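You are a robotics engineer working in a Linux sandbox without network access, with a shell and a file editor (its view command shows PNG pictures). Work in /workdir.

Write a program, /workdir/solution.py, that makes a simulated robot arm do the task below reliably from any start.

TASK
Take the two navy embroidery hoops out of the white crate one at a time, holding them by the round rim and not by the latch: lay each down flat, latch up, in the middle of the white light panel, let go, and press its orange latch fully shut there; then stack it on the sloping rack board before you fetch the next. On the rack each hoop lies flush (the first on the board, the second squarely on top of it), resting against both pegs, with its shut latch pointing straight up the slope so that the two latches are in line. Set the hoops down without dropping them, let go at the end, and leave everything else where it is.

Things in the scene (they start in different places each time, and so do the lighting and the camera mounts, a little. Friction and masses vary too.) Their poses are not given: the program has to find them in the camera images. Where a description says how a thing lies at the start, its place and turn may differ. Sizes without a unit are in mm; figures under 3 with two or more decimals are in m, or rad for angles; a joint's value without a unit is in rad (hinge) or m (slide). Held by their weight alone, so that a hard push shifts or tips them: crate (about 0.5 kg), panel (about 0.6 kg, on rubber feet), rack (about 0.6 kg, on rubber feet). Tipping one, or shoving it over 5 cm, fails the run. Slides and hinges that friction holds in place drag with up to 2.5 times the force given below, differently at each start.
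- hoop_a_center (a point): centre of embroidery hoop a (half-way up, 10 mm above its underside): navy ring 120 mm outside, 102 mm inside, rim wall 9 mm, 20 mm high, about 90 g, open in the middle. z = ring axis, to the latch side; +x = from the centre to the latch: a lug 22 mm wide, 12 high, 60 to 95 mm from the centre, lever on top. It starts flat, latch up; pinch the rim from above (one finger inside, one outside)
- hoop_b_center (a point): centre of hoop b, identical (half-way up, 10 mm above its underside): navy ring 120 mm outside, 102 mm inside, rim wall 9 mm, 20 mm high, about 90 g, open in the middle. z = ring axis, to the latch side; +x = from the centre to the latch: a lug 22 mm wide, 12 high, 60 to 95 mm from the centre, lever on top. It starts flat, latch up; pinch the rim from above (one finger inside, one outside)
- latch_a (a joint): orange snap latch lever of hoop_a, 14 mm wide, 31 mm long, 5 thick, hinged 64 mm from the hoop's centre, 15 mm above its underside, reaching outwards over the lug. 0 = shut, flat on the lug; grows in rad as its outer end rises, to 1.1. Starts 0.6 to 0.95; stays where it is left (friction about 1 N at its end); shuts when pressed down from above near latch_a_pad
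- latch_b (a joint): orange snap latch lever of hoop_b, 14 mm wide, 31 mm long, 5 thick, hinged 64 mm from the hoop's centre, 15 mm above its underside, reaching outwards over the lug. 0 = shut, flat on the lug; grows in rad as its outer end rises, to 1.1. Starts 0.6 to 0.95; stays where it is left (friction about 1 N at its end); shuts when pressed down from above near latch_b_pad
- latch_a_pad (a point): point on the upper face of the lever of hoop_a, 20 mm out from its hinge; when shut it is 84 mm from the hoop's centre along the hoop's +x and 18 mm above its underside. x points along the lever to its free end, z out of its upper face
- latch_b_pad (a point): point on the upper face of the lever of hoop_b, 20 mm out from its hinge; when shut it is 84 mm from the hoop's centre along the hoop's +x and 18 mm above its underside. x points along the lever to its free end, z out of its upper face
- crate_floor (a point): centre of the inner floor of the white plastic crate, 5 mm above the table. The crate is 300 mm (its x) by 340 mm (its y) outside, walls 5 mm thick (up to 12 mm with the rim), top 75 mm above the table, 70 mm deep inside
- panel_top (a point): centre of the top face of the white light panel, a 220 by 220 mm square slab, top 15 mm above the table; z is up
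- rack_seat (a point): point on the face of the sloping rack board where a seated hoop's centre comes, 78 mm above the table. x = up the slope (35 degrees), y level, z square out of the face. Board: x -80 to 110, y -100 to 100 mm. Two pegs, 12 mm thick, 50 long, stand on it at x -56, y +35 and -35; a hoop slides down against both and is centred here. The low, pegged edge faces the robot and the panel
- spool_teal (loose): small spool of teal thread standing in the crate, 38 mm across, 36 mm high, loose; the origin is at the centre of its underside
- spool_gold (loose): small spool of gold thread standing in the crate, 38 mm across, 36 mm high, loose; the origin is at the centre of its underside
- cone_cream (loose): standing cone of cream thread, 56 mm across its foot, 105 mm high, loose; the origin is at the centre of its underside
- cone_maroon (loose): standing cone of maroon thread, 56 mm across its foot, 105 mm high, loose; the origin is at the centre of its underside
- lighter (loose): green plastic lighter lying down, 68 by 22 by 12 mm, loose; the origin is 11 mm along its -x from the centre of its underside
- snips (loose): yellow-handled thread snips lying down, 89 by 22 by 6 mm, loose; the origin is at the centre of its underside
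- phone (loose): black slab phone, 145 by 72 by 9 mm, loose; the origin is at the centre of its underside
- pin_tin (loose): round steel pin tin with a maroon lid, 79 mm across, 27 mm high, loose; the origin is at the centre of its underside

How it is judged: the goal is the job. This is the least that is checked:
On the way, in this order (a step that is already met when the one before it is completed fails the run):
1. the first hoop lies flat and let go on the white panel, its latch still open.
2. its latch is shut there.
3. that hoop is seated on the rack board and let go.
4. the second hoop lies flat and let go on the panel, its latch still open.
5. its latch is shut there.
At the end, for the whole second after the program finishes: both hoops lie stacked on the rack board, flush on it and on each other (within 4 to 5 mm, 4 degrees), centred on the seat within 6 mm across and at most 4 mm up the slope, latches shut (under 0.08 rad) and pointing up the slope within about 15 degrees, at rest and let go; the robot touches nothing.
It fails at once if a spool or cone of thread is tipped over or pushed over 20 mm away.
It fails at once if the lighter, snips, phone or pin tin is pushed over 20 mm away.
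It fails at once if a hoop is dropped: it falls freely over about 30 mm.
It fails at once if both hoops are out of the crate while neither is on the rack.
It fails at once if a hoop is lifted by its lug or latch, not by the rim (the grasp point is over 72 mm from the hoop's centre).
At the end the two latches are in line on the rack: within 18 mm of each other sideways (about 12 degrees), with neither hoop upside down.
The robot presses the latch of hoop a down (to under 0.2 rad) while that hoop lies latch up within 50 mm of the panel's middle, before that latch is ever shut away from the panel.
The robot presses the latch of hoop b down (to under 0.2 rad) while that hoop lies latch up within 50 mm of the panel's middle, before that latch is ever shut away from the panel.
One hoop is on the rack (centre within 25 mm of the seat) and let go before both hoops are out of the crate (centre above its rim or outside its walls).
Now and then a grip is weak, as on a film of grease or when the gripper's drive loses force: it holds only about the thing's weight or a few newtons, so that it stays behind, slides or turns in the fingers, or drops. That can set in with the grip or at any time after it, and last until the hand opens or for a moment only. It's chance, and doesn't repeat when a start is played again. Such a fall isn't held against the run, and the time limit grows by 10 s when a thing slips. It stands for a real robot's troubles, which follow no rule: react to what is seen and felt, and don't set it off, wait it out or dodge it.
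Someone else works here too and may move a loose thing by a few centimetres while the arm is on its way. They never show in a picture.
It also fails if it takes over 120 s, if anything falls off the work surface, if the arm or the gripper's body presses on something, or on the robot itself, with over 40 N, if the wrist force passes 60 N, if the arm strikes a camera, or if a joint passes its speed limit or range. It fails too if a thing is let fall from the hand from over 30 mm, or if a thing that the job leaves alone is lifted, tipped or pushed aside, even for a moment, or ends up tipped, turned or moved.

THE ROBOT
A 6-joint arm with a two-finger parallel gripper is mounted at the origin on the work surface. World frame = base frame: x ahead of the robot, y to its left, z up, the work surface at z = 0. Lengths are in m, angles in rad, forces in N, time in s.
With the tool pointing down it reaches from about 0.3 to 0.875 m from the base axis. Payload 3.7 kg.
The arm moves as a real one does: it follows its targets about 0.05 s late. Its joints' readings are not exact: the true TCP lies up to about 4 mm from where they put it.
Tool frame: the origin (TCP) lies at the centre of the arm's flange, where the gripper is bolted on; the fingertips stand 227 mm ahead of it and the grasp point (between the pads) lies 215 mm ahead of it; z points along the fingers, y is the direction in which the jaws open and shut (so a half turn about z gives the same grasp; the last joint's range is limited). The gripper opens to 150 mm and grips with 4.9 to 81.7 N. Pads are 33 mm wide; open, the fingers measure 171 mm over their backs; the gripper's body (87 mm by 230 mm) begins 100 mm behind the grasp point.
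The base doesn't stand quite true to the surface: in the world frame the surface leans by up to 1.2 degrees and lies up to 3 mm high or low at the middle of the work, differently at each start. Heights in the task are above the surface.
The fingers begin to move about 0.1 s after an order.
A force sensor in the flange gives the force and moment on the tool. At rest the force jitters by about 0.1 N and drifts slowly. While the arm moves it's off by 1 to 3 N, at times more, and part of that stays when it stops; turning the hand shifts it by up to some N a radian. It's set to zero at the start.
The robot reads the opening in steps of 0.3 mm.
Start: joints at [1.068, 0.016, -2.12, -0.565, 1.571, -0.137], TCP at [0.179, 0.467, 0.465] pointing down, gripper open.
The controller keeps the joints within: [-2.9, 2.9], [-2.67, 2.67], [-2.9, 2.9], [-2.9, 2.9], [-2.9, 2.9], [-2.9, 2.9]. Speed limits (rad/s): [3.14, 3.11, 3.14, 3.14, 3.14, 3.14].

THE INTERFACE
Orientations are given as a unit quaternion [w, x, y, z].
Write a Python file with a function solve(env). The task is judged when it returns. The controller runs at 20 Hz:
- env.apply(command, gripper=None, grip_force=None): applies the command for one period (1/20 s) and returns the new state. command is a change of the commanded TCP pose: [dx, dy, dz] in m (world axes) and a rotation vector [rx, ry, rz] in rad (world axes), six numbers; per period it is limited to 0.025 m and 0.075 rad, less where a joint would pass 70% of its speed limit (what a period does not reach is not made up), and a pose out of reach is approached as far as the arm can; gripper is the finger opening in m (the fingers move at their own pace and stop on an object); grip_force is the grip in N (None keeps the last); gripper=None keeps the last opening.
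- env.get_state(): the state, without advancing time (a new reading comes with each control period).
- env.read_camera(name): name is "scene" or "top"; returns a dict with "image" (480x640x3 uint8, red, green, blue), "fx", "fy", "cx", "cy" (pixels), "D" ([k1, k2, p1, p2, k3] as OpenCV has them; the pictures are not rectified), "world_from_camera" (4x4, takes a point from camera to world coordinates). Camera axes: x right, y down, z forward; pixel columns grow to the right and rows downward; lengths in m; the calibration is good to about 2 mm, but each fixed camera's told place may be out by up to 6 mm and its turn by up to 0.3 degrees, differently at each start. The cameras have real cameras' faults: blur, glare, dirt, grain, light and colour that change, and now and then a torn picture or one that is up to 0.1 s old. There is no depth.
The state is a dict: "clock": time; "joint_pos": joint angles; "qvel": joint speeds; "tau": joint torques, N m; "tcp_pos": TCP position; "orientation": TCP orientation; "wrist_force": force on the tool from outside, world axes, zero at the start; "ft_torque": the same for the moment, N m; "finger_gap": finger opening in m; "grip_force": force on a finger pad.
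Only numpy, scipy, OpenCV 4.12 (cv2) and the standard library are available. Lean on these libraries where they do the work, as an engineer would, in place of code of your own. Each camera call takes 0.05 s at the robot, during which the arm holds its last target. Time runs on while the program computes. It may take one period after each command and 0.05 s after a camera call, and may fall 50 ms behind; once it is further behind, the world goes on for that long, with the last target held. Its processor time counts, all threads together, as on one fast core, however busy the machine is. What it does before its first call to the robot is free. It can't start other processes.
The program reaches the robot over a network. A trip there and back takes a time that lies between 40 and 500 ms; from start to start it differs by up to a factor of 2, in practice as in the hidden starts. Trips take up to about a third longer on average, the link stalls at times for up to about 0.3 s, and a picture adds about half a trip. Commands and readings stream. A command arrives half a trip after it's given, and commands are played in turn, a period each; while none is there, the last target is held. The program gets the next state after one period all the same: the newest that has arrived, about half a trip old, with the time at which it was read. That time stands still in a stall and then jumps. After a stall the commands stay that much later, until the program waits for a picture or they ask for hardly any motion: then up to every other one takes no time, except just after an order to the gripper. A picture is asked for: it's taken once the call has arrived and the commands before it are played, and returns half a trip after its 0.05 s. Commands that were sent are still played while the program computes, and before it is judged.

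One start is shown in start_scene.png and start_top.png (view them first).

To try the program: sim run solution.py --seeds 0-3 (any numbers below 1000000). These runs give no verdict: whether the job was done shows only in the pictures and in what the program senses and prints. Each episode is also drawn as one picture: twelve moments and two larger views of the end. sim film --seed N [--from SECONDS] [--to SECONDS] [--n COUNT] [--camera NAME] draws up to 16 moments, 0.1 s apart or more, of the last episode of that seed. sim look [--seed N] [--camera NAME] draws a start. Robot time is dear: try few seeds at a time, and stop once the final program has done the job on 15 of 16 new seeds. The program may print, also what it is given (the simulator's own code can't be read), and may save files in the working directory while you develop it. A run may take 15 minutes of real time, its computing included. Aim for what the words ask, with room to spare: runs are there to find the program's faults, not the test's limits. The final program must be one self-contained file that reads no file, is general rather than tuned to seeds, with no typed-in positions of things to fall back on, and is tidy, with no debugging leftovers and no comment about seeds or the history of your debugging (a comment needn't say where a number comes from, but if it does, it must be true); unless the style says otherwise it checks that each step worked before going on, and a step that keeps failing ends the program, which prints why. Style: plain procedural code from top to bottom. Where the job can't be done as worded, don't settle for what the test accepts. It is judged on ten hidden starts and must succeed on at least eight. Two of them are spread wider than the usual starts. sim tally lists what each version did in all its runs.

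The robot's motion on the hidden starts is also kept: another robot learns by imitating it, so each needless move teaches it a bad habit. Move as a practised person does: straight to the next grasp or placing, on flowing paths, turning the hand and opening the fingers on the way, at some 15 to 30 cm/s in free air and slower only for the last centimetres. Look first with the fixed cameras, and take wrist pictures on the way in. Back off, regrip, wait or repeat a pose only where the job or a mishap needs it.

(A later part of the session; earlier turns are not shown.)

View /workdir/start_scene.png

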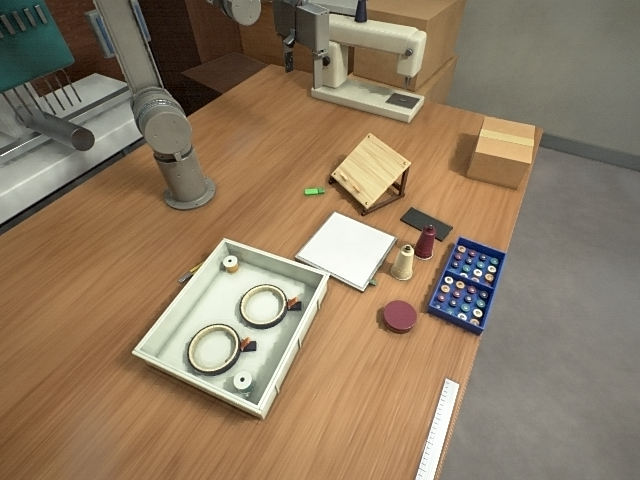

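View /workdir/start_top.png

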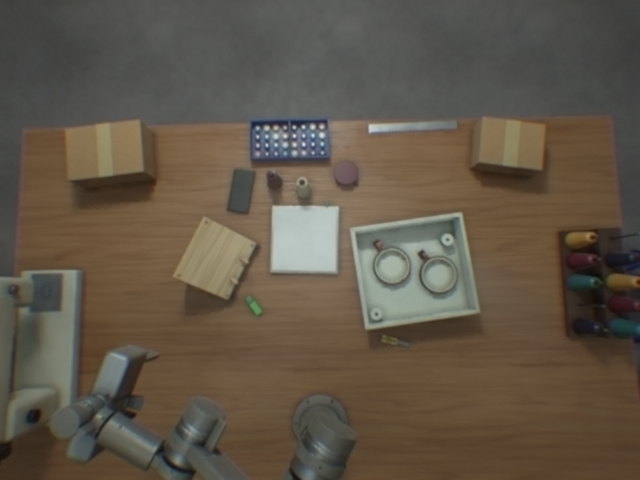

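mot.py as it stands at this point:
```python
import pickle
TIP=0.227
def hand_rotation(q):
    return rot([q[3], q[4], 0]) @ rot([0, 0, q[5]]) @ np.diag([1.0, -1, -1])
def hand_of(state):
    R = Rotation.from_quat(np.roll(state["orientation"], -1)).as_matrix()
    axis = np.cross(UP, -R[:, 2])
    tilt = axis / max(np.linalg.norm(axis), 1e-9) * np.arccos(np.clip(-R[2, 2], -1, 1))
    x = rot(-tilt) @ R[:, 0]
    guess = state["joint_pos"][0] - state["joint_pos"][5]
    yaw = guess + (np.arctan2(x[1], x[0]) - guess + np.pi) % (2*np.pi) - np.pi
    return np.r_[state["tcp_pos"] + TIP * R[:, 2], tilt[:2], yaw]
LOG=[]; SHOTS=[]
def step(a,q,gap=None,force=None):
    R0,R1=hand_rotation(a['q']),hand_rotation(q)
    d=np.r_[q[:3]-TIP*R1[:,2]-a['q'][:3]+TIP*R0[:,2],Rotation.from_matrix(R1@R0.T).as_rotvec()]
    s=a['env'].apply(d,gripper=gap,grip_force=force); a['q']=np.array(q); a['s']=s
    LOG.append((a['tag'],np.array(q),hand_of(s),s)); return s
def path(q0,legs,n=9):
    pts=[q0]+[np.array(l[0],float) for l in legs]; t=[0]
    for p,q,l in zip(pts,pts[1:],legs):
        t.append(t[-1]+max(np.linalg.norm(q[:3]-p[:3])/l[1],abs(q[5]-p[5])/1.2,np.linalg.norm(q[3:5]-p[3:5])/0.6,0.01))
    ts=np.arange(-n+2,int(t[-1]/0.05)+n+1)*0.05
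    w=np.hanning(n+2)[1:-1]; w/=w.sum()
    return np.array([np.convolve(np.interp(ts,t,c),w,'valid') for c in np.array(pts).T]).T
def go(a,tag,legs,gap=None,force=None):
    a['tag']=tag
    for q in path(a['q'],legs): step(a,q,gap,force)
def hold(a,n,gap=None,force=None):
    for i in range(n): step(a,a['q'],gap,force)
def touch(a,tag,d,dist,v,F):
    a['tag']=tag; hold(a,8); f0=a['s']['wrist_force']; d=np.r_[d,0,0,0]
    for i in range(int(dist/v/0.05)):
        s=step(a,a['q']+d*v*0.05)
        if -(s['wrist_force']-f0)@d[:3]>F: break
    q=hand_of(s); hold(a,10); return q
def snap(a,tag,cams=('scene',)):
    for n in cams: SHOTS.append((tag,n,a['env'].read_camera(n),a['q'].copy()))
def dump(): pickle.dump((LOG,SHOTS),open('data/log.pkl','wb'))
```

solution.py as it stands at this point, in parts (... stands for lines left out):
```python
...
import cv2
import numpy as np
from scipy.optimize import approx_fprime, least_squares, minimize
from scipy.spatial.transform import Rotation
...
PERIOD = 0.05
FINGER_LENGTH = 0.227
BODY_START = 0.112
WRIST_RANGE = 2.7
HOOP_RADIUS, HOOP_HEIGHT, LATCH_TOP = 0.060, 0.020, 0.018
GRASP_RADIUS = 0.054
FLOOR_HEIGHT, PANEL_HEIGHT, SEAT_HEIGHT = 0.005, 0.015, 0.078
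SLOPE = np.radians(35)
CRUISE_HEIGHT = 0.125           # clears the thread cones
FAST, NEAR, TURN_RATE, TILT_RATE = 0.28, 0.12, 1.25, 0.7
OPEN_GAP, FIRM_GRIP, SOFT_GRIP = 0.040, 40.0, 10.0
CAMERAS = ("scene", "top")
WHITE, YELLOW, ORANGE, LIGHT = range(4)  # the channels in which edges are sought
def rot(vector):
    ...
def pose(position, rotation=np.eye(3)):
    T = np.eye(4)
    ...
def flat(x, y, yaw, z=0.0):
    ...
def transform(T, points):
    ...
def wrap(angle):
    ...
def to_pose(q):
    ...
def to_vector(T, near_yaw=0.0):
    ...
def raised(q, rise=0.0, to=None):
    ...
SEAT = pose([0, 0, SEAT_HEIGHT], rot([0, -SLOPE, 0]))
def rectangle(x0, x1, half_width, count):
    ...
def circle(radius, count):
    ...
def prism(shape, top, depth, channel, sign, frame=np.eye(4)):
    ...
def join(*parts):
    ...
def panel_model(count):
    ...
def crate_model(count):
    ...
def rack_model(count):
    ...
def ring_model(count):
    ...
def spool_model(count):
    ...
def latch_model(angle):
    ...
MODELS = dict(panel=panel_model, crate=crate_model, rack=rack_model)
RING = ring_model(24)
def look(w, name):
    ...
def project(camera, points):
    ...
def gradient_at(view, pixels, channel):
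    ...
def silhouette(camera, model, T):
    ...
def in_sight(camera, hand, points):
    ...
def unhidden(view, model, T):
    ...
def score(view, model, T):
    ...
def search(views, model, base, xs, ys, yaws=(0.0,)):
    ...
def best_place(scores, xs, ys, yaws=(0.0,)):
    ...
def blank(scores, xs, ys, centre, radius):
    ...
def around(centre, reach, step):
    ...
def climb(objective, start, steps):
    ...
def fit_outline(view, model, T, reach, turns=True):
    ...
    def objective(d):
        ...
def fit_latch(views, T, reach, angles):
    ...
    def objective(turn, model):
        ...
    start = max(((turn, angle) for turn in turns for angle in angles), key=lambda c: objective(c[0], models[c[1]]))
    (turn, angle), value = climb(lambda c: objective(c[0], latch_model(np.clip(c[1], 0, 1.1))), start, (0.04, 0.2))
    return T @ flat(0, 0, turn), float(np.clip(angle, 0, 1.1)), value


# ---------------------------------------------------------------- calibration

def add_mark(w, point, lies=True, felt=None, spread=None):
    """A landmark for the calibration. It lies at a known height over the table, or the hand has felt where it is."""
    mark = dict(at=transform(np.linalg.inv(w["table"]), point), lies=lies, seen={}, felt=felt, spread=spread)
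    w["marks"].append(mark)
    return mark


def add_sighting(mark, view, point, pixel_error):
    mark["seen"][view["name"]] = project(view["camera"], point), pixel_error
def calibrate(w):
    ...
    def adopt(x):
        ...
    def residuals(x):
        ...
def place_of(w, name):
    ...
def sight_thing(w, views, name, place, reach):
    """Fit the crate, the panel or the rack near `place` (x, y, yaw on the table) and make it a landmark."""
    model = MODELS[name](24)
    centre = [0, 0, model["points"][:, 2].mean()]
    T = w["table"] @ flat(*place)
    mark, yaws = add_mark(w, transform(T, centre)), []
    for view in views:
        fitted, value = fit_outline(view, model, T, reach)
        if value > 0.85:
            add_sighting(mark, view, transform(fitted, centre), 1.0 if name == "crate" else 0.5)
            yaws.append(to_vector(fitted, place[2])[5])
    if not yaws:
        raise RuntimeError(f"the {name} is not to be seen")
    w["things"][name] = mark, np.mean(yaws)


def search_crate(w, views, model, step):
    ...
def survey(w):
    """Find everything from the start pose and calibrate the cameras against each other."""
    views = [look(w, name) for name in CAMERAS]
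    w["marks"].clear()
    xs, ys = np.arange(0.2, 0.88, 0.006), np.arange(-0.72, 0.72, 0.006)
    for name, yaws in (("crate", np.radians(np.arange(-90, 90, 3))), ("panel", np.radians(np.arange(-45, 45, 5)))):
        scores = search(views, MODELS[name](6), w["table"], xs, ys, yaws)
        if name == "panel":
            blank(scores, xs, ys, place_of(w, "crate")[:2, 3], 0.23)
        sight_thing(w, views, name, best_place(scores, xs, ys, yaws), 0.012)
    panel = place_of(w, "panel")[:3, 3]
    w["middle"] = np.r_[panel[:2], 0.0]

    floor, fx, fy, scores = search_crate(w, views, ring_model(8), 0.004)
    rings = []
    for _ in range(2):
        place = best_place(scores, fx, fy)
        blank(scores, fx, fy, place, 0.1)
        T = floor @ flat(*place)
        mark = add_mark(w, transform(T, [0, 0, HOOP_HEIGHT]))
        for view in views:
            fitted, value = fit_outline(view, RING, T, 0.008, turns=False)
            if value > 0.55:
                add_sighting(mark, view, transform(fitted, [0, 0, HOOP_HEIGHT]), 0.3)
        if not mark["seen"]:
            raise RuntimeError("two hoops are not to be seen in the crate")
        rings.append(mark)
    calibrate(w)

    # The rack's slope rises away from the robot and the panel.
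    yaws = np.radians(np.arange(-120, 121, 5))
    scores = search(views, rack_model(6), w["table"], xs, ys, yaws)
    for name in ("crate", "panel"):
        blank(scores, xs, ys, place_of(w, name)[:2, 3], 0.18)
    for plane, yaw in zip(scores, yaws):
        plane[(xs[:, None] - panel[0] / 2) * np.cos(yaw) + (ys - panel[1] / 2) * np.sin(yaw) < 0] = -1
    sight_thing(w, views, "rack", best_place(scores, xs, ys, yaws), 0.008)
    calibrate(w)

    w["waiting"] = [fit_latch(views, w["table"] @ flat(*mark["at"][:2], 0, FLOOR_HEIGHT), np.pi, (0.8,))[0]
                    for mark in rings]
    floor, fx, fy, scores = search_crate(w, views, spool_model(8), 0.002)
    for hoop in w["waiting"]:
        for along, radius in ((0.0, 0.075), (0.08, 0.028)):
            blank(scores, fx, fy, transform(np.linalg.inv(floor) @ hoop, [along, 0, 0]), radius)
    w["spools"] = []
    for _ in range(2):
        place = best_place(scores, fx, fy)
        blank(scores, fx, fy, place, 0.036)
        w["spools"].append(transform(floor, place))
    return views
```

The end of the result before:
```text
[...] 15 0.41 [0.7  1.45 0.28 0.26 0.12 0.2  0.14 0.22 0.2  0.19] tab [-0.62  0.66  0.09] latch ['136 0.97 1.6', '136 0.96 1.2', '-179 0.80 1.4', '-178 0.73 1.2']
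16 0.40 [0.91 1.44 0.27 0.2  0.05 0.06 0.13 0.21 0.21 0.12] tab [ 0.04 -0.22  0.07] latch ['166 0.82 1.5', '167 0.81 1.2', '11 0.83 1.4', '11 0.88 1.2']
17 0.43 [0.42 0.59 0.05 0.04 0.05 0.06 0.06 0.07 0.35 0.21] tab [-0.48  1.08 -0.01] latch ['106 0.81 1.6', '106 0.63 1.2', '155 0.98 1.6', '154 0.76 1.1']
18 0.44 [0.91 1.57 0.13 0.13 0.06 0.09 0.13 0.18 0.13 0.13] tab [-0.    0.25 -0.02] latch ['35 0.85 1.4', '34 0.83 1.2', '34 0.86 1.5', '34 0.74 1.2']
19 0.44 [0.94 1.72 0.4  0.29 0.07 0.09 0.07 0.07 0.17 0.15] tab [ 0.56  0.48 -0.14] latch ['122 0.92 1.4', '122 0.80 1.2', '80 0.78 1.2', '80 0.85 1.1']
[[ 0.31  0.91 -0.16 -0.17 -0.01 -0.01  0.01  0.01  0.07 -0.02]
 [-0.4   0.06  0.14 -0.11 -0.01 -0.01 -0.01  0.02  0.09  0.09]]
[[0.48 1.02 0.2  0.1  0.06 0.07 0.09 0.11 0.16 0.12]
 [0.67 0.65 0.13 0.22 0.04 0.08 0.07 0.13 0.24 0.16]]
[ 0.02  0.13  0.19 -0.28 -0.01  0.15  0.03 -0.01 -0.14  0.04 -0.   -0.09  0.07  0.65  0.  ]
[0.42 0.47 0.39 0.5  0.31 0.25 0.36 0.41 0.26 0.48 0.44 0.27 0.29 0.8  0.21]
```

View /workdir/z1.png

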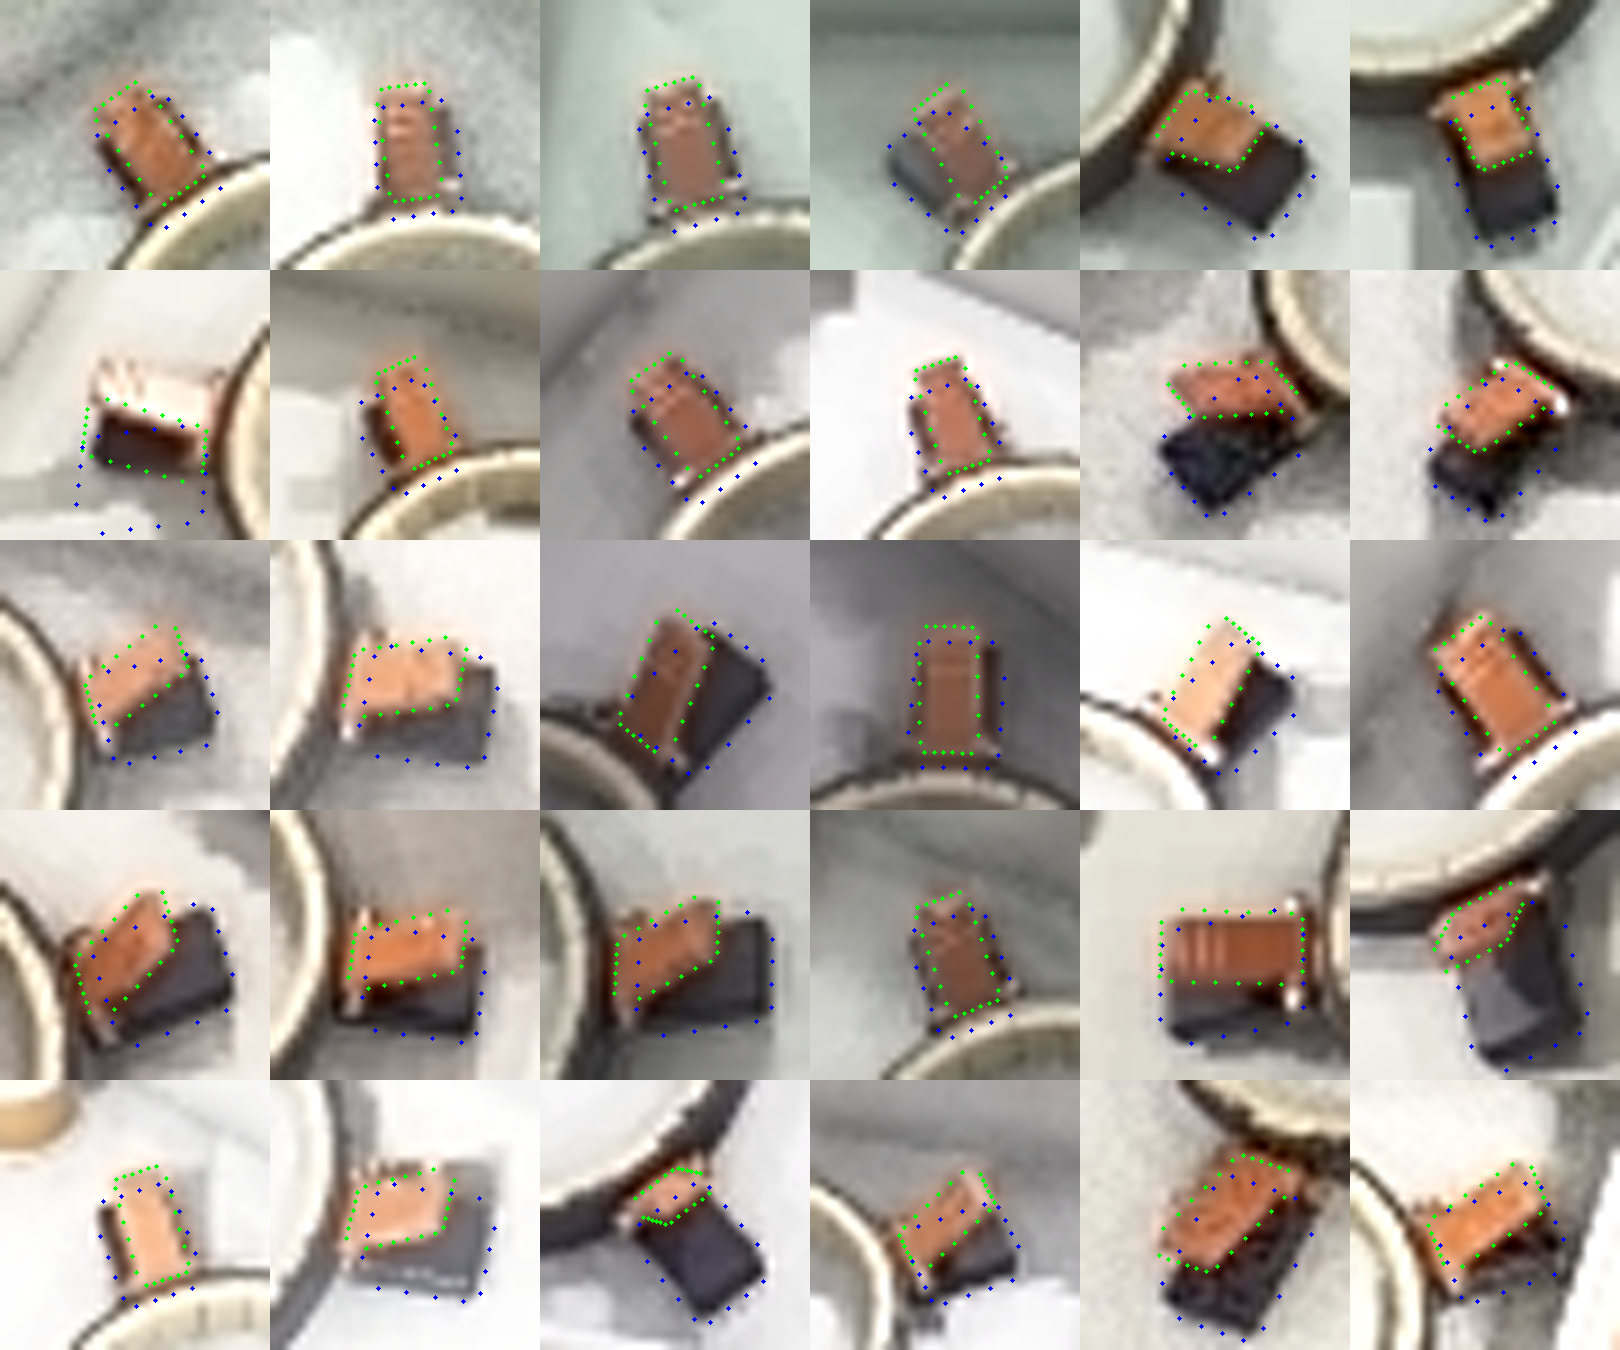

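```bash
cd /workdir; python3 - <<'E'
s=open('solution.py').read()
s=s.replace('''def add_mark(w, point, lies=True, felt=None, spread=None):
    """A landmark for the calibration. It lies at a known height over the table, or the hand has felt where it is."""
    mark = dict(at=transform(np.linalg.inv(w["table"]), point), lies=lies, seen={}, felt=felt, spread=spread)
''','''def add_mark(w, point, height, spread=None):
    """A landmark near `point`, `height` over the table (None: unknown). With a spread, the hand has felt it there."""
    at = transform(np.linalg.inv(w["table"]), point)
    mark = dict(at=np.r_[at[:2], at[2] if height is None else height], lies=height is not None, seen={},
                felt=None if spread is None else point, spread=spread)
''')
s=s.replace("add_mark(w, transform(T, centre)), []","add_mark(w, transform(T, centre), centre[2]), []")
s=s.replace("add_mark(w, transform(T, [0, 0, HOOP_HEIGHT]))","add_mark(w, transform(T, [0, 0, HOOP_HEIGHT]), FLOOR_HEIGHT + HOOP_HEIGHT)")
s=s.replace('1.0 if name == "crate" else 0.5','1.5 if name == "crate" else 0.5')
open('head.py','w').write(s)
E
cat > tail.py <<'E'


def fit_hoop(view, T, reach, turn, angles):
    """Find a hoop near the pose T, in the same plane; returns its pose and its lever's angle, or None."""
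    if reach > 0.012:
        xs, ys = around([0, 0], reach, 0.004)
        T = T @ flat(*best_place(search([view], ring_model(8), T, xs, ys), xs, ys))
    T, ring_score = fit_outline(view, RING, T, min(reach, 0.008), turns=False)
    T, angle, latch_score = fit_latch([view], T, turn, angles)
    note("fit_hoop", ring_score, latch_score, angle)
    return (T, angle) if ring_score > 0.6 else None


# ---------------------------------------------------------------- motion

def measured_hand(w):
    state = w["state"]
    R = Rotation.from_quat(np.roll(state["orientation"], -1)).as_matrix()
    T = pose(state["tcp_pos"] + FINGER_LENGTH * R[:, 2], R * [1, -1, -1])
    return to_vector(T, state["joint_pos"][0] - state["joint_pos"][5])


def wrist_angle(q):
    """About where the last joint stands for this hand pose; 0.068 is the wrist's sideways offset."""
    return np.arctan2(q[1], q[0]) - 0.068 / np.hypot(q[0], q[1]) - q[5]


def step(w, q, gap=None, grip=None):
    """Command the hand pose q for one period."""
    before, after = to_pose(w["hand"]), to_pose(q)
    shift = transform(after, [0, 0, FINGER_LENGTH]) - transform(before, [0, 0, FINGER_LENGTH])
    turn = Rotation.from_matrix(after[:3, :3] @ before[:3, :3].T).as_rotvec()
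    clock = w["state"]["clock"]
    state = w["state"] = w["env"].apply(np.r_[shift, turn], gripper=gap, grip_force=grip)
    w["hand"] = q
    w["sent"].append(q)
    w["fresh"] = state["clock"] > clock
    if w["fresh"]:
        w["forces"].append(state["wrist_force"])
        # The lag is the age, in periods, of the command that the reading matches while the hand moves briskly.
        sent = np.array(w["sent"][:-20:-1])[:, :3]
        age = np.linalg.norm(sent - measured_hand(w)[:3], axis=1).argmin()
        if 0 < age < len(sent) - 1 and np.linalg.norm(sent[age + 1] - sent[age - 1]) > 0.006:
            w["lag"] += 0.4 * (age - w["lag"])
    if w["held"] is not None and abs(state["finger_gap"] - w["held_gap"]) > 0.003:
        raise RuntimeError("the hoop slipped in the fingers")


def hold(w, periods, gap=None, grip=None):
    for i in range(periods):
        step(w, w["hand"], *((gap, grip) if i == 0 else ()))


def move(w, *legs):
    """Go through the legs (hand pose, speed[, gap to order on setting out]) without stopping, rounding the corners."""
    pivot = np.zeros(3) if w["held"] is None else w["held"][:3, 3]
    corners = np.array([np.r_[transform(to_pose(q), pivot), q[3:]] for q in [w["hand"]] + [leg[0] for leg in legs]])
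    times = np.cumsum([0] + [max(np.linalg.norm(d[:3]) / leg[1], np.linalg.norm(d[3:5]) / TILT_RATE,
                                 abs(d[5]) / TURN_RATE, 0.01) for d, leg in zip(np.diff(corners, axis=0), legs)])
    window = np.hanning(11)[1:-1]
    ticks = np.arange(2 - len(window), int(times[-1] / PERIOD) + len(window) + 1) * PERIOD
    path = np.array([np.convolve(np.interp(ticks, times, c), window / window.sum(), "valid") for c in corners.T]).T
    orders = {round(t / PERIOD): leg[2] for t, leg in zip(times, legs) if len(leg) > 2}
    for i, q in enumerate(path):
        step(w, np.r_[transform(to_pose(q), -pivot), q[3:]], orders.get(i))
        if i > w["lag"] + 6 and np.linalg.norm(w["state"]["wrist_force"] - np.median(w["forces"][-20:], 0)) > 12:
            raise RuntimeError("the hand ran into something")


def feel(w, normal, distance, overshoot, force, grip=None):
    """Creep against `normal` until the force rises, then unload; returns the hand's pose at contact.

    The arm is stiff and the readings are late, so the pace is set by the overshoot that the contact can bear.
    """
    end = w["hand"][:3] @ normal - distance
    while w["hand"][:3] @ normal > end:
        step(w, w["hand"] - np.r_[normal, 0, 0, 0] * w["fresh"] * overshoot / w["lag"], grip=grip)
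        grip = None
        if (w["forces"][-1] - np.median(w["forces"][-14:-2], 0)) @ normal > force:
            touched = measured_hand(w)
            step(w, w["hand"] + np.r_[normal, 0, 0, 0] * ((touched - w["hand"])[:3] @ normal))
            return touched
    raise RuntimeError("the hand met no resistance where it should have")


# ---------------------------------------------------------------- the job

def grasp_pose(hoop, bearing, side, depth):
    """The hand astride the rim at `bearing` from the latch, its fingertips `depth` over the hoop's underside."""
    return hoop @ flat(0, 0, bearing) @ flat(GRASP_RADIUS, 0, side * np.pi / 2, depth)


def rack_yaw(w):
    return w["things"]["rack"][1]


def finger_room(w, hoop, bearing):
    """How far the open outer finger stays from the crate's walls, the spools and the hoops still waiting."""
    outer = GRASP_RADIUS + OPEN_GAP / 2
    corners = transform(hoop @ flat(0, 0, bearing), [[x, y, 0] for x in (outer, outer + 0.011)
                                                      for y in (-0.0165, 0, 0.0165)])
    in_crate = np.abs(transform(np.linalg.inv(place_of(w, "crate")), corners)[:, :2]) - [0.145, 0.165]
    room = [np.abs(in_crate.max(1)).min()]
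    discs = [(spool, 0.019) for spool in w["spools"]]
    for other in w["waiting"]:
        discs += [(other[:3, 3], HOOP_RADIUS), (transform(other, [0.082, 0, 0]), 0.017)]
    return min(room + [np.linalg.norm((corners - centre)[:, :2], axis=1).min() - radius for centre, radius in discs])


def plan_grasp(w, hoop, depth):
    """Choose a grasp with room for the fingers and little turning of the hand; returns it and the turn to the panel."""
    panel = place_of(w, "panel")[:2, 3]
    turn = wrap(rack_yaw(w) - to_vector(hoop)[5])
    ring = transform(hoop, np.c_[circle(HOOP_RADIUS, 12)[0], np.full(12, HOOP_HEIGHT)])
    options = []
    for bearing in np.radians(np.arange(50, 311, 10)):
        crowding = 300 * max(0.0, 0.018 - finger_room(w, hoop, bearing))
        for side in (-1, 1):
            q = to_vector(grasp_pose(hoop, bearing, side, depth))
            q[5] += wrist_angle(q) - wrap(wrist_angle(q))
            hidden = 1 - in_sight(w["cameras"]["scene"], to_pose(raised(q, 0.08)), ring).mean()
            stretch = 50 * max(0.0, np.hypot(*q[:2]) - 0.82, 0.33 - np.hypot(*q[:2]))
            for t in turn + 2 * np.pi * np.arange(-1, 2):
                if max(abs(wrist_angle(q)), abs(wrist_angle(np.r_[panel, 0, 0, 0, q[5] + t]))) < WRIST_RANGE:
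                    turning = 0.3 * abs(q[5] - w["hand"][5]) + 0.5 * abs(t) + abs(q[5] + t - rack_yaw(w))
                    options.append((turning + crowding + stretch + 1.5 * hidden, bearing, side, q, t))
    return min(options, key=lambda option: option[0])[1:]


def grip(w, hoop, bearing):
    """Close the fingers on the rim and check that it is between them."""
    hold(w, 6, 0.0, FIRM_GRIP)
    for _ in range(30):
        gap = w["state"]["finger_gap"]
        hold(w, 1)
        if w["fresh"] and gap < OPEN_GAP - 0.01 and abs(w["state"]["finger_gap"] - gap) < 0.0005:
            break
    gap = w["state"]["finger_gap"]
    note("gap", gap * 1e3, w["state"]["grip_force"])
    if not 0.007 < gap < 0.018:
        raise RuntimeError(f"the fingers closed to {gap * 1000:.0f} mm, which is not the rim")
    # The pads centre the rim on the line of the jaws.
    held = np.linalg.inv(to_pose(measured_hand(w))) @ hoop
    w["held"] = flat(0, np.sign(held[1, 3]) * (HOOP_RADIUS - gap / 2), to_vector(held)[5], held[2, 3])
    w["held_gap"] = gap


def let_go(w):
    w["held"] = None
    hold(w, 4, OPEN_GAP, FIRM_GRIP)


def hand_for(w, hoop, near_yaw):
    """The hand pose that puts the held hoop at `hoop`."""
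    return to_vector(hoop @ np.linalg.inv(w["held"]), near_yaw)


def fetch(w, hoop, depth):
    """Grasp the hoop in the crate; returns the hand's yaw for laying it on the panel."""
    bearing, side, q, turn = plan_grasp(w, hoop, depth)
    note("plan", np.degrees([bearing, q[5], turn]), side, finger_room(w, hoop, bearing))
    above = raised(q, 0.08)
    lead = w["hand"][:2] - q[:2]
    entry = np.r_[q[:2] + 0.06 * lead / np.linalg.norm(lead), CRUISE_HEIGHT, q[3:]]
    move(w, *w["leaving"], (entry, FAST, OPEN_GAP), (above, FAST))
    w["leaving"] = []
    for _ in range(3):
        view = look(w, "scene")
        found = fit_hoop(view, hoop, 0.055, np.pi, (0.75,))
        if found is None:
            raise RuntimeError("the hoop is not where it was")
        moved = np.linalg.norm(found[0][:3, 3] - hoop[:3, 3])
        note("moved", to_vector(np.linalg.inv(hoop) @ found[0]) * [1e3, 1e3, 1e3, 57, 57, 57])
        hoop = found[0]
        if moved < 0.008:
            break
        bearing, side, q, turn = plan_grasp(w, hoop, depth)
        move(w, (raised(q, 0.08), FAST))
    q = to_vector(grasp_pose(hoop, bearing, side, depth), q[5])
    move(w, (raised(q, 0.04), 0.2), (q, NEAR))
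    grip(w, hoop, bearing)
    return q[5] + turn


def lay_on_panel(w, yaw, margin):
    """Carry the held hoop to the middle of the panel, set it down and let go; returns its pose."""
    panel = place_of(w, "panel")
    q = hand_for(w, panel @ flat(0, 0, rack_yaw(w) - w["things"]["panel"][1], PANEL_HEIGHT), yaw)
    start = measured_hand(w)
    move(w, (raised(w["hand"], to=CRUISE_HEIGHT + 0.01), 0.22), (raised(q, to=CRUISE_HEIGHT + 0.01), FAST),
         (raised(q, 0.025), 0.22), (raised(q, margin), 0.08))
    touched = feel(w, panel[:3, 2], 0.016, 0.002, 4.0, SOFT_GRIP)
    note("panel touch", (touched - q)[2] * 1e3, w["lag"])
    hoop = to_pose(touched) @ w["held"]
    w["carry_heights"] = start[:3], touched[2]
    let_go(w)
    return hoop


def on_panel(w, hoop):
    """The pose of this hoop when it lies flat on the panel."""
    x, y, _, _, _, yaw = to_vector(np.linalg.inv(w["table"]) @ hoop)
    return w["table"] @ flat(x, y, yaw, PANEL_HEIGHT)


def shut_latch(w, felt_hoop, margin):
    """Press the lever down along its arc with the shut fingertips; returns the hoop's pose."""
    hoop = on_panel(w, felt_hoop)
    yaw = (w["hand"][5] + rack_yaw(w)) / 2

    def over_latch(radius, height):
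        return np.r_[transform(hoop, [radius, 0, height]), to_vector(hoop)[3:5], yaw]

    move(w, (raised(w["hand"], 0.045), 0.18), (over_latch(0.074, 0.070), 0.2, None))
    view = look(w, "scene")
    found = fit_hoop(view, hoop, 0.012, 0.5, (0.75,))
    if found is None:
        raise RuntimeError("the hoop does not lie flat on the panel")
    note("panel look", to_vector(np.linalg.inv(hoop) @ found[0]) * [1e3, 1e3, 1e3, 57, 57, 57])
    top = [0, 0, HOOP_HEIGHT]
    mark = add_mark(w, transform(felt_hoop, top), PANEL_HEIGHT + HOOP_HEIGHT, (0.0015, 0.0015, 1.0))
    add_sighting(mark, view, transform(found[0], top), 0.3)
    calibrate(w)
    hoop = w["table"] @ flat(*mark["at"][:2], to_vector(found[0])[5], PANEL_HEIGHT)
    shut = over_latch(0.086, LATCH_TOP)
    move(w, (over_latch(0.075, 0.048), NEAR, 0.0), (over_latch(0.079, 0.037), 0.06), (over_latch(0.084, 0.028), 0.05),
         (raised(shut, margin), 0.04))
    touched = feel(w, hoop[:3, 2], margin + 0.009, 0.0011, 5.0)
    note("press", (touched - shut)[2] * 1e3, w["lag"])
    add_mark(w, touched[:3], PANEL_HEIGHT + LATCH_TOP, (0.001, 0.001, 0.0004))
    start, touch_height = w["carry_heights"]
    depth = touch_height - (touched[2] - LATCH_TOP)
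    note("depth", depth * 1e3)
    add_mark(w, start - [0, 0, depth], FLOOR_HEIGHT, (0.001, 0.001, 0.0008))
    calibrate(w)
    note("table", w["errors"][12:] * [2.5, .51, .51])
    return w["table"] @ flat(*mark["at"][:2], to_vector(found[0])[5], PANEL_HEIGHT)


def regrasp(w, hoop):
    """From the latch round to the side of the rim that is farther from the scene camera."""
    q = to_vector(grasp_pose(hoop, np.pi / 2, -1, 0.005), rack_yaw(w))
    move(w, (raised(w["hand"], 0.022), 0.15, OPEN_GAP), (raised(q, 0.04), 0.2), (q, NEAR))
    grip(w, hoop, np.pi / 2)


def stack(w, level, margin):
    """Carry the held hoop to the rack, set it down just up the slope from the pegs and let go."""
    def over_seat(up_slope, height):
        seat = place_of(w, "rack") @ SEAT
        return hand_for(w, seat @ pose([up_slope, 0, height]), w["hand"][5])

    above = over_seat(0.012, 0.066)
    move(w, (raised(w["hand"], 0.06), 0.22), (raised(w["hand"] + 0.2 * (above - w["hand"]), to=CRUISE_HEIGHT + 0.01), FAST),
         (above, FAST))
    view = look(w, "scene")
    hand = to_pose(measured_hand(w))
    felt_hoop = hand @ w["held"]
    found = fit_hoop(view, felt_hoop, 0.008, 0.4, (0.0, 0.5))
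    if found is None:
        raise RuntimeError("the hoop is not in the hand as it was taken")
    off = to_vector(np.linalg.inv(felt_hoop) @ found[0])
    note("rack look", off * [1e3, 1e3, 1e3, 57, 57, 57])
    top = [0, 0, HOOP_HEIGHT]
    mark = add_mark(w, transform(felt_hoop, top), None, (0.0012, 0.0012, 0.0008))
    add_sighting(mark, view, transform(found[0], top), 0.3)
    old = place_of(w, "rack") @ SEAT
    calibrate(w)
    w["held"] = w["held"] @ flat(0, 0, off[5])
    seat = place_of(w, "rack") @ SEAT
    note("seat change", to_vector(np.linalg.inv(old) @ seat) * [1e3, 1e3, 1e3, 57, 57, 57])
    base = level * HOOP_HEIGHT
    move(w, (over_seat(0.006, base + 0.02), NEAR), (over_seat(0.005, base + margin), 0.07))
    touched = feel(w, seat[:3, 2], 0.016, 0.002, 3.5, SOFT_GRIP)
    note("rack touch", to_vector(np.linalg.inv(seat) @ to_pose(touched) @ w["held"]) * [1e3, 1e3, 1e3, 57, 57, 57], w["lag"])
    let_go(w)
    clear = w["hand"] + np.r_[0.07 * seat[:3, 2], 0, 0, 0]
    w["leaving"] = [(clear, 0.2)]


def check_stack(w, view, level):
    seat = place_of(w, "rack") @ SEAT @ pose([0, 0, level * HOOP_HEIGHT])
    found = fit_hoop(view, seat, 0.008, 0.4, (0.0, 0.5))
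    note("stack", None if found is None else to_vector(np.linalg.inv(seat) @ found[0]) * [1e3, 1e3, 1e3, 57, 57, 57])


def solve(env):
    w = dict(env=env, state=env.get_state(), cameras={}, marks=[], things={}, table=np.eye(4), errors=np.zeros(15),
             sent=[], forces=[np.zeros(3)], lag=7.0, fresh=True, held=None, leaving=[])
    w["hand"] = measured_hand(w)
    expose(w)
    survey(w)
    note("table", w["errors"][12:] * [2.5, .51, .51])
    for level in range(2):
        panel = place_of(w, "panel")[:3, 3]
        w["waiting"].sort(key=lambda T: np.linalg.norm(T[:3, 3] - panel))
        hoop = w["waiting"].pop(0)
        x, y, _, _, _, yaw = to_vector(hoop)
        hoop = w["table"] @ flat(x, y, yaw, FLOOR_HEIGHT)
        yaw = fetch(w, hoop, 0.005 if level else 0.008)
        if level:
            check_stack(w, look(w, "scene"), 0)
        hoop = lay_on_panel(w, yaw, 0.003 if level else 0.006)
        hoop = shut_latch(w, hoop, 0.003 if level else 0.006)
        regrasp(w, hoop)
        stack(w, level, 0.005)
    move(w, *w["leaving"], (raised(w["leaving"][0][0], 0.08), FAST))
    check_stack(w, look(w, "scene"), 1)
E
cat > dbg.py <<'E'

import pickle as _pk, time as _tm, os as _os, traceback as _tb
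np.set_printoptions(precision=2, suppress=True, linewidth=200)
_W={}; _LOG=[]; _SHOTS=[]
def expose(w): _W['w']=w
def note(*a):
    print('%6.2f'%_W['w']['state']['clock'], *[('%.3f'%x if isinstance(x,(float,np.floating)) else x) for x in a]); _LOG.append(('note',a))
class _Env:
    def __init__(s,e): s.e=e
    def get_state(s): return s.e.get_state()
    def apply(s,c,gripper=None,grip_force=None):
        st=s.e.apply(c,gripper=gripper,grip_force=grip_force); _LOG.append(('step',_W['w']['hand'].copy(),gripper,grip_force,st)); return st
    def read_camera(s,n):
        c=s.e.read_camera(n); w=_W['w']
        _SHOTS.append(dict(name=n,shot=c,state=s.e.get_state(),w={k:(_pk.loads(_pk.dumps(v)) if k in('cameras','table','things','hand','held','waiting','spools','marks','middle','errors') else None) for k,v in w.items()})); return c
_solve=solve
def solve(env):
    try: _solve(_Env(env))
    except Exception: print(_tb.format_exc())
    finally: _pk.dump((_LOG,_SHOTS),open('data/log.pkl','wb'))
E
cat > try.sh <<'E'
#!/bin/bash
cat head.py tail.py dbg.py > dev.py
for s in "$@"; do sim run dev.py --seeds $s; mv data/log.pkl data/log$s.pkl; done
E
chmod +x try.sh; ./try.sh 2
```

```text
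seed 2: ran (44.35 s, 0.8 s of it while the program computed)
  peaks (forces smoothed over 0.04 s; joint_speed as a share of its limit): {'wrist_N': 25.2, 'joint_speed': 0.48}; upsets: ['panel was moved 19 mm at 2.8 s']
  printed:
      0.47 table [ 0.85  0.69 -0.1 ]
      0.47 plan [ 90.   -40.62  99.62] -1 0.018
      4.65 fit_hoop 1.530 1.417 0.647
      4.65 moved [-0.18 -0.09  0.   -0.    0.    0.  ]
      6.23 gap 7.930 35.398
     10.62 panel touch -0.841 5.000
     12.39 fit_hoop 1.196 1.186 0.451
     12.39 panel look [ 1.62  1.45  0.   -0.    0.    1.53]
     15.09 press 0.915 4.535
     15.09 depth 5.847
     15.09 table [ 2.08  0.54 -0.26]
     17.10 gap 7.930 37.045
     19.36 fit_hoop 1.649 1.073 0.106
     19.36 rack look [-1.28 -2.76  0.   -0.    0.   -0.15]
     19.36 seat change [ 0.37  1.08 -0.14  0.01 -0.   -0.01]
     21.27 rack touch [ 6.29 -0.11  0.92 -0.04 -0.16  0.02] 4.166
     21.48 plan [100.     8.42  60.57] -1 0.058
     25.06 fit_hoop 1.595 1.373 0.645
     25.06 moved [ 0.23 -0.37  0.   -0.    0.   -0.15]
     26.62 gap 10.065 40.195
     26.94 fit_hoop 1.141 1.197 0.000
     26.94 stack [ 1.52 -0.52  0.   -0.    0.   -0.32]
     30.95 panel touch 0.991 5.045
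     32.75 fit_hoop 1.238 1.120 0.475
     32.75 panel look [ 0.1   0.27 -0.   -0.    0.    3.67]
     35.24 press -0.068 4.694
     35.24 depth 5.898
     35.24 table [ 2.08  0.56 -0.27]
     37.24 gap 7.930 37.777
     39.49 fit_hoop 1.366 1.102 0.067
     39.49 rack look [-1.71 -3.01 -0.   -0.    0.    0.45]
     39.49 seat change [ 0.24  0.56 -0.15  0.01  0.01 -0.01]
     41.32 rack touch [ 6.06 -0.1  20.12 -0.03 -0.12  0.  ] 4.355
     42.92 fit_hoop 0.961 1.146 0.730
     42.92 stack [  2.38  -0.86  -0.     0.     0.   -10.9 ]
seed 2 drawn, picture: /workdir/pics/film_23_2.png
1 run
```

View /workdir/pics/film_23_2.png

```bash
cd /workdir; cat > shots.py <<'E'
import pickle,sys,cv2,numpy as np
import head as S
L,SH=pickle.load(open('data/log%s.pkl'%sys.argv[1],'rb')); T=[]
for s in SH[2:]:
    cam=s['w']['cameras'][s['name']]; p=s['w']['hand'][:3].copy()
    if len(sys.argv)>2 or s is SH[-1]: p=S.transform(S.place_of(s['w'],'rack'),[0,0,.1])
    c=np.clip(S.project(cam,p-[0,0,.02]).astype(int),[60,60],[580,420])
    im=cv2.resize(s['shot']['image'][c[1]-60:c[1]+60,c[0]-60:c[0]+60,::-1],None,fx=4,fy=4,interpolation=cv2.INTER_CUBIC)
    cv2.putText(im,'%.1f'%s['state']['clock'],(5,25),0,.8,(0,255,255),2); T.append(im)
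while len(T)%4: T.append(T[0]*0)
cv2.imwrite('z1.png',np.vstack([np.hstack(T[i:i+4]) for i in range(0,len(T),4)]))
E
python3 shots.py 2
```

View /workdir/z1.png

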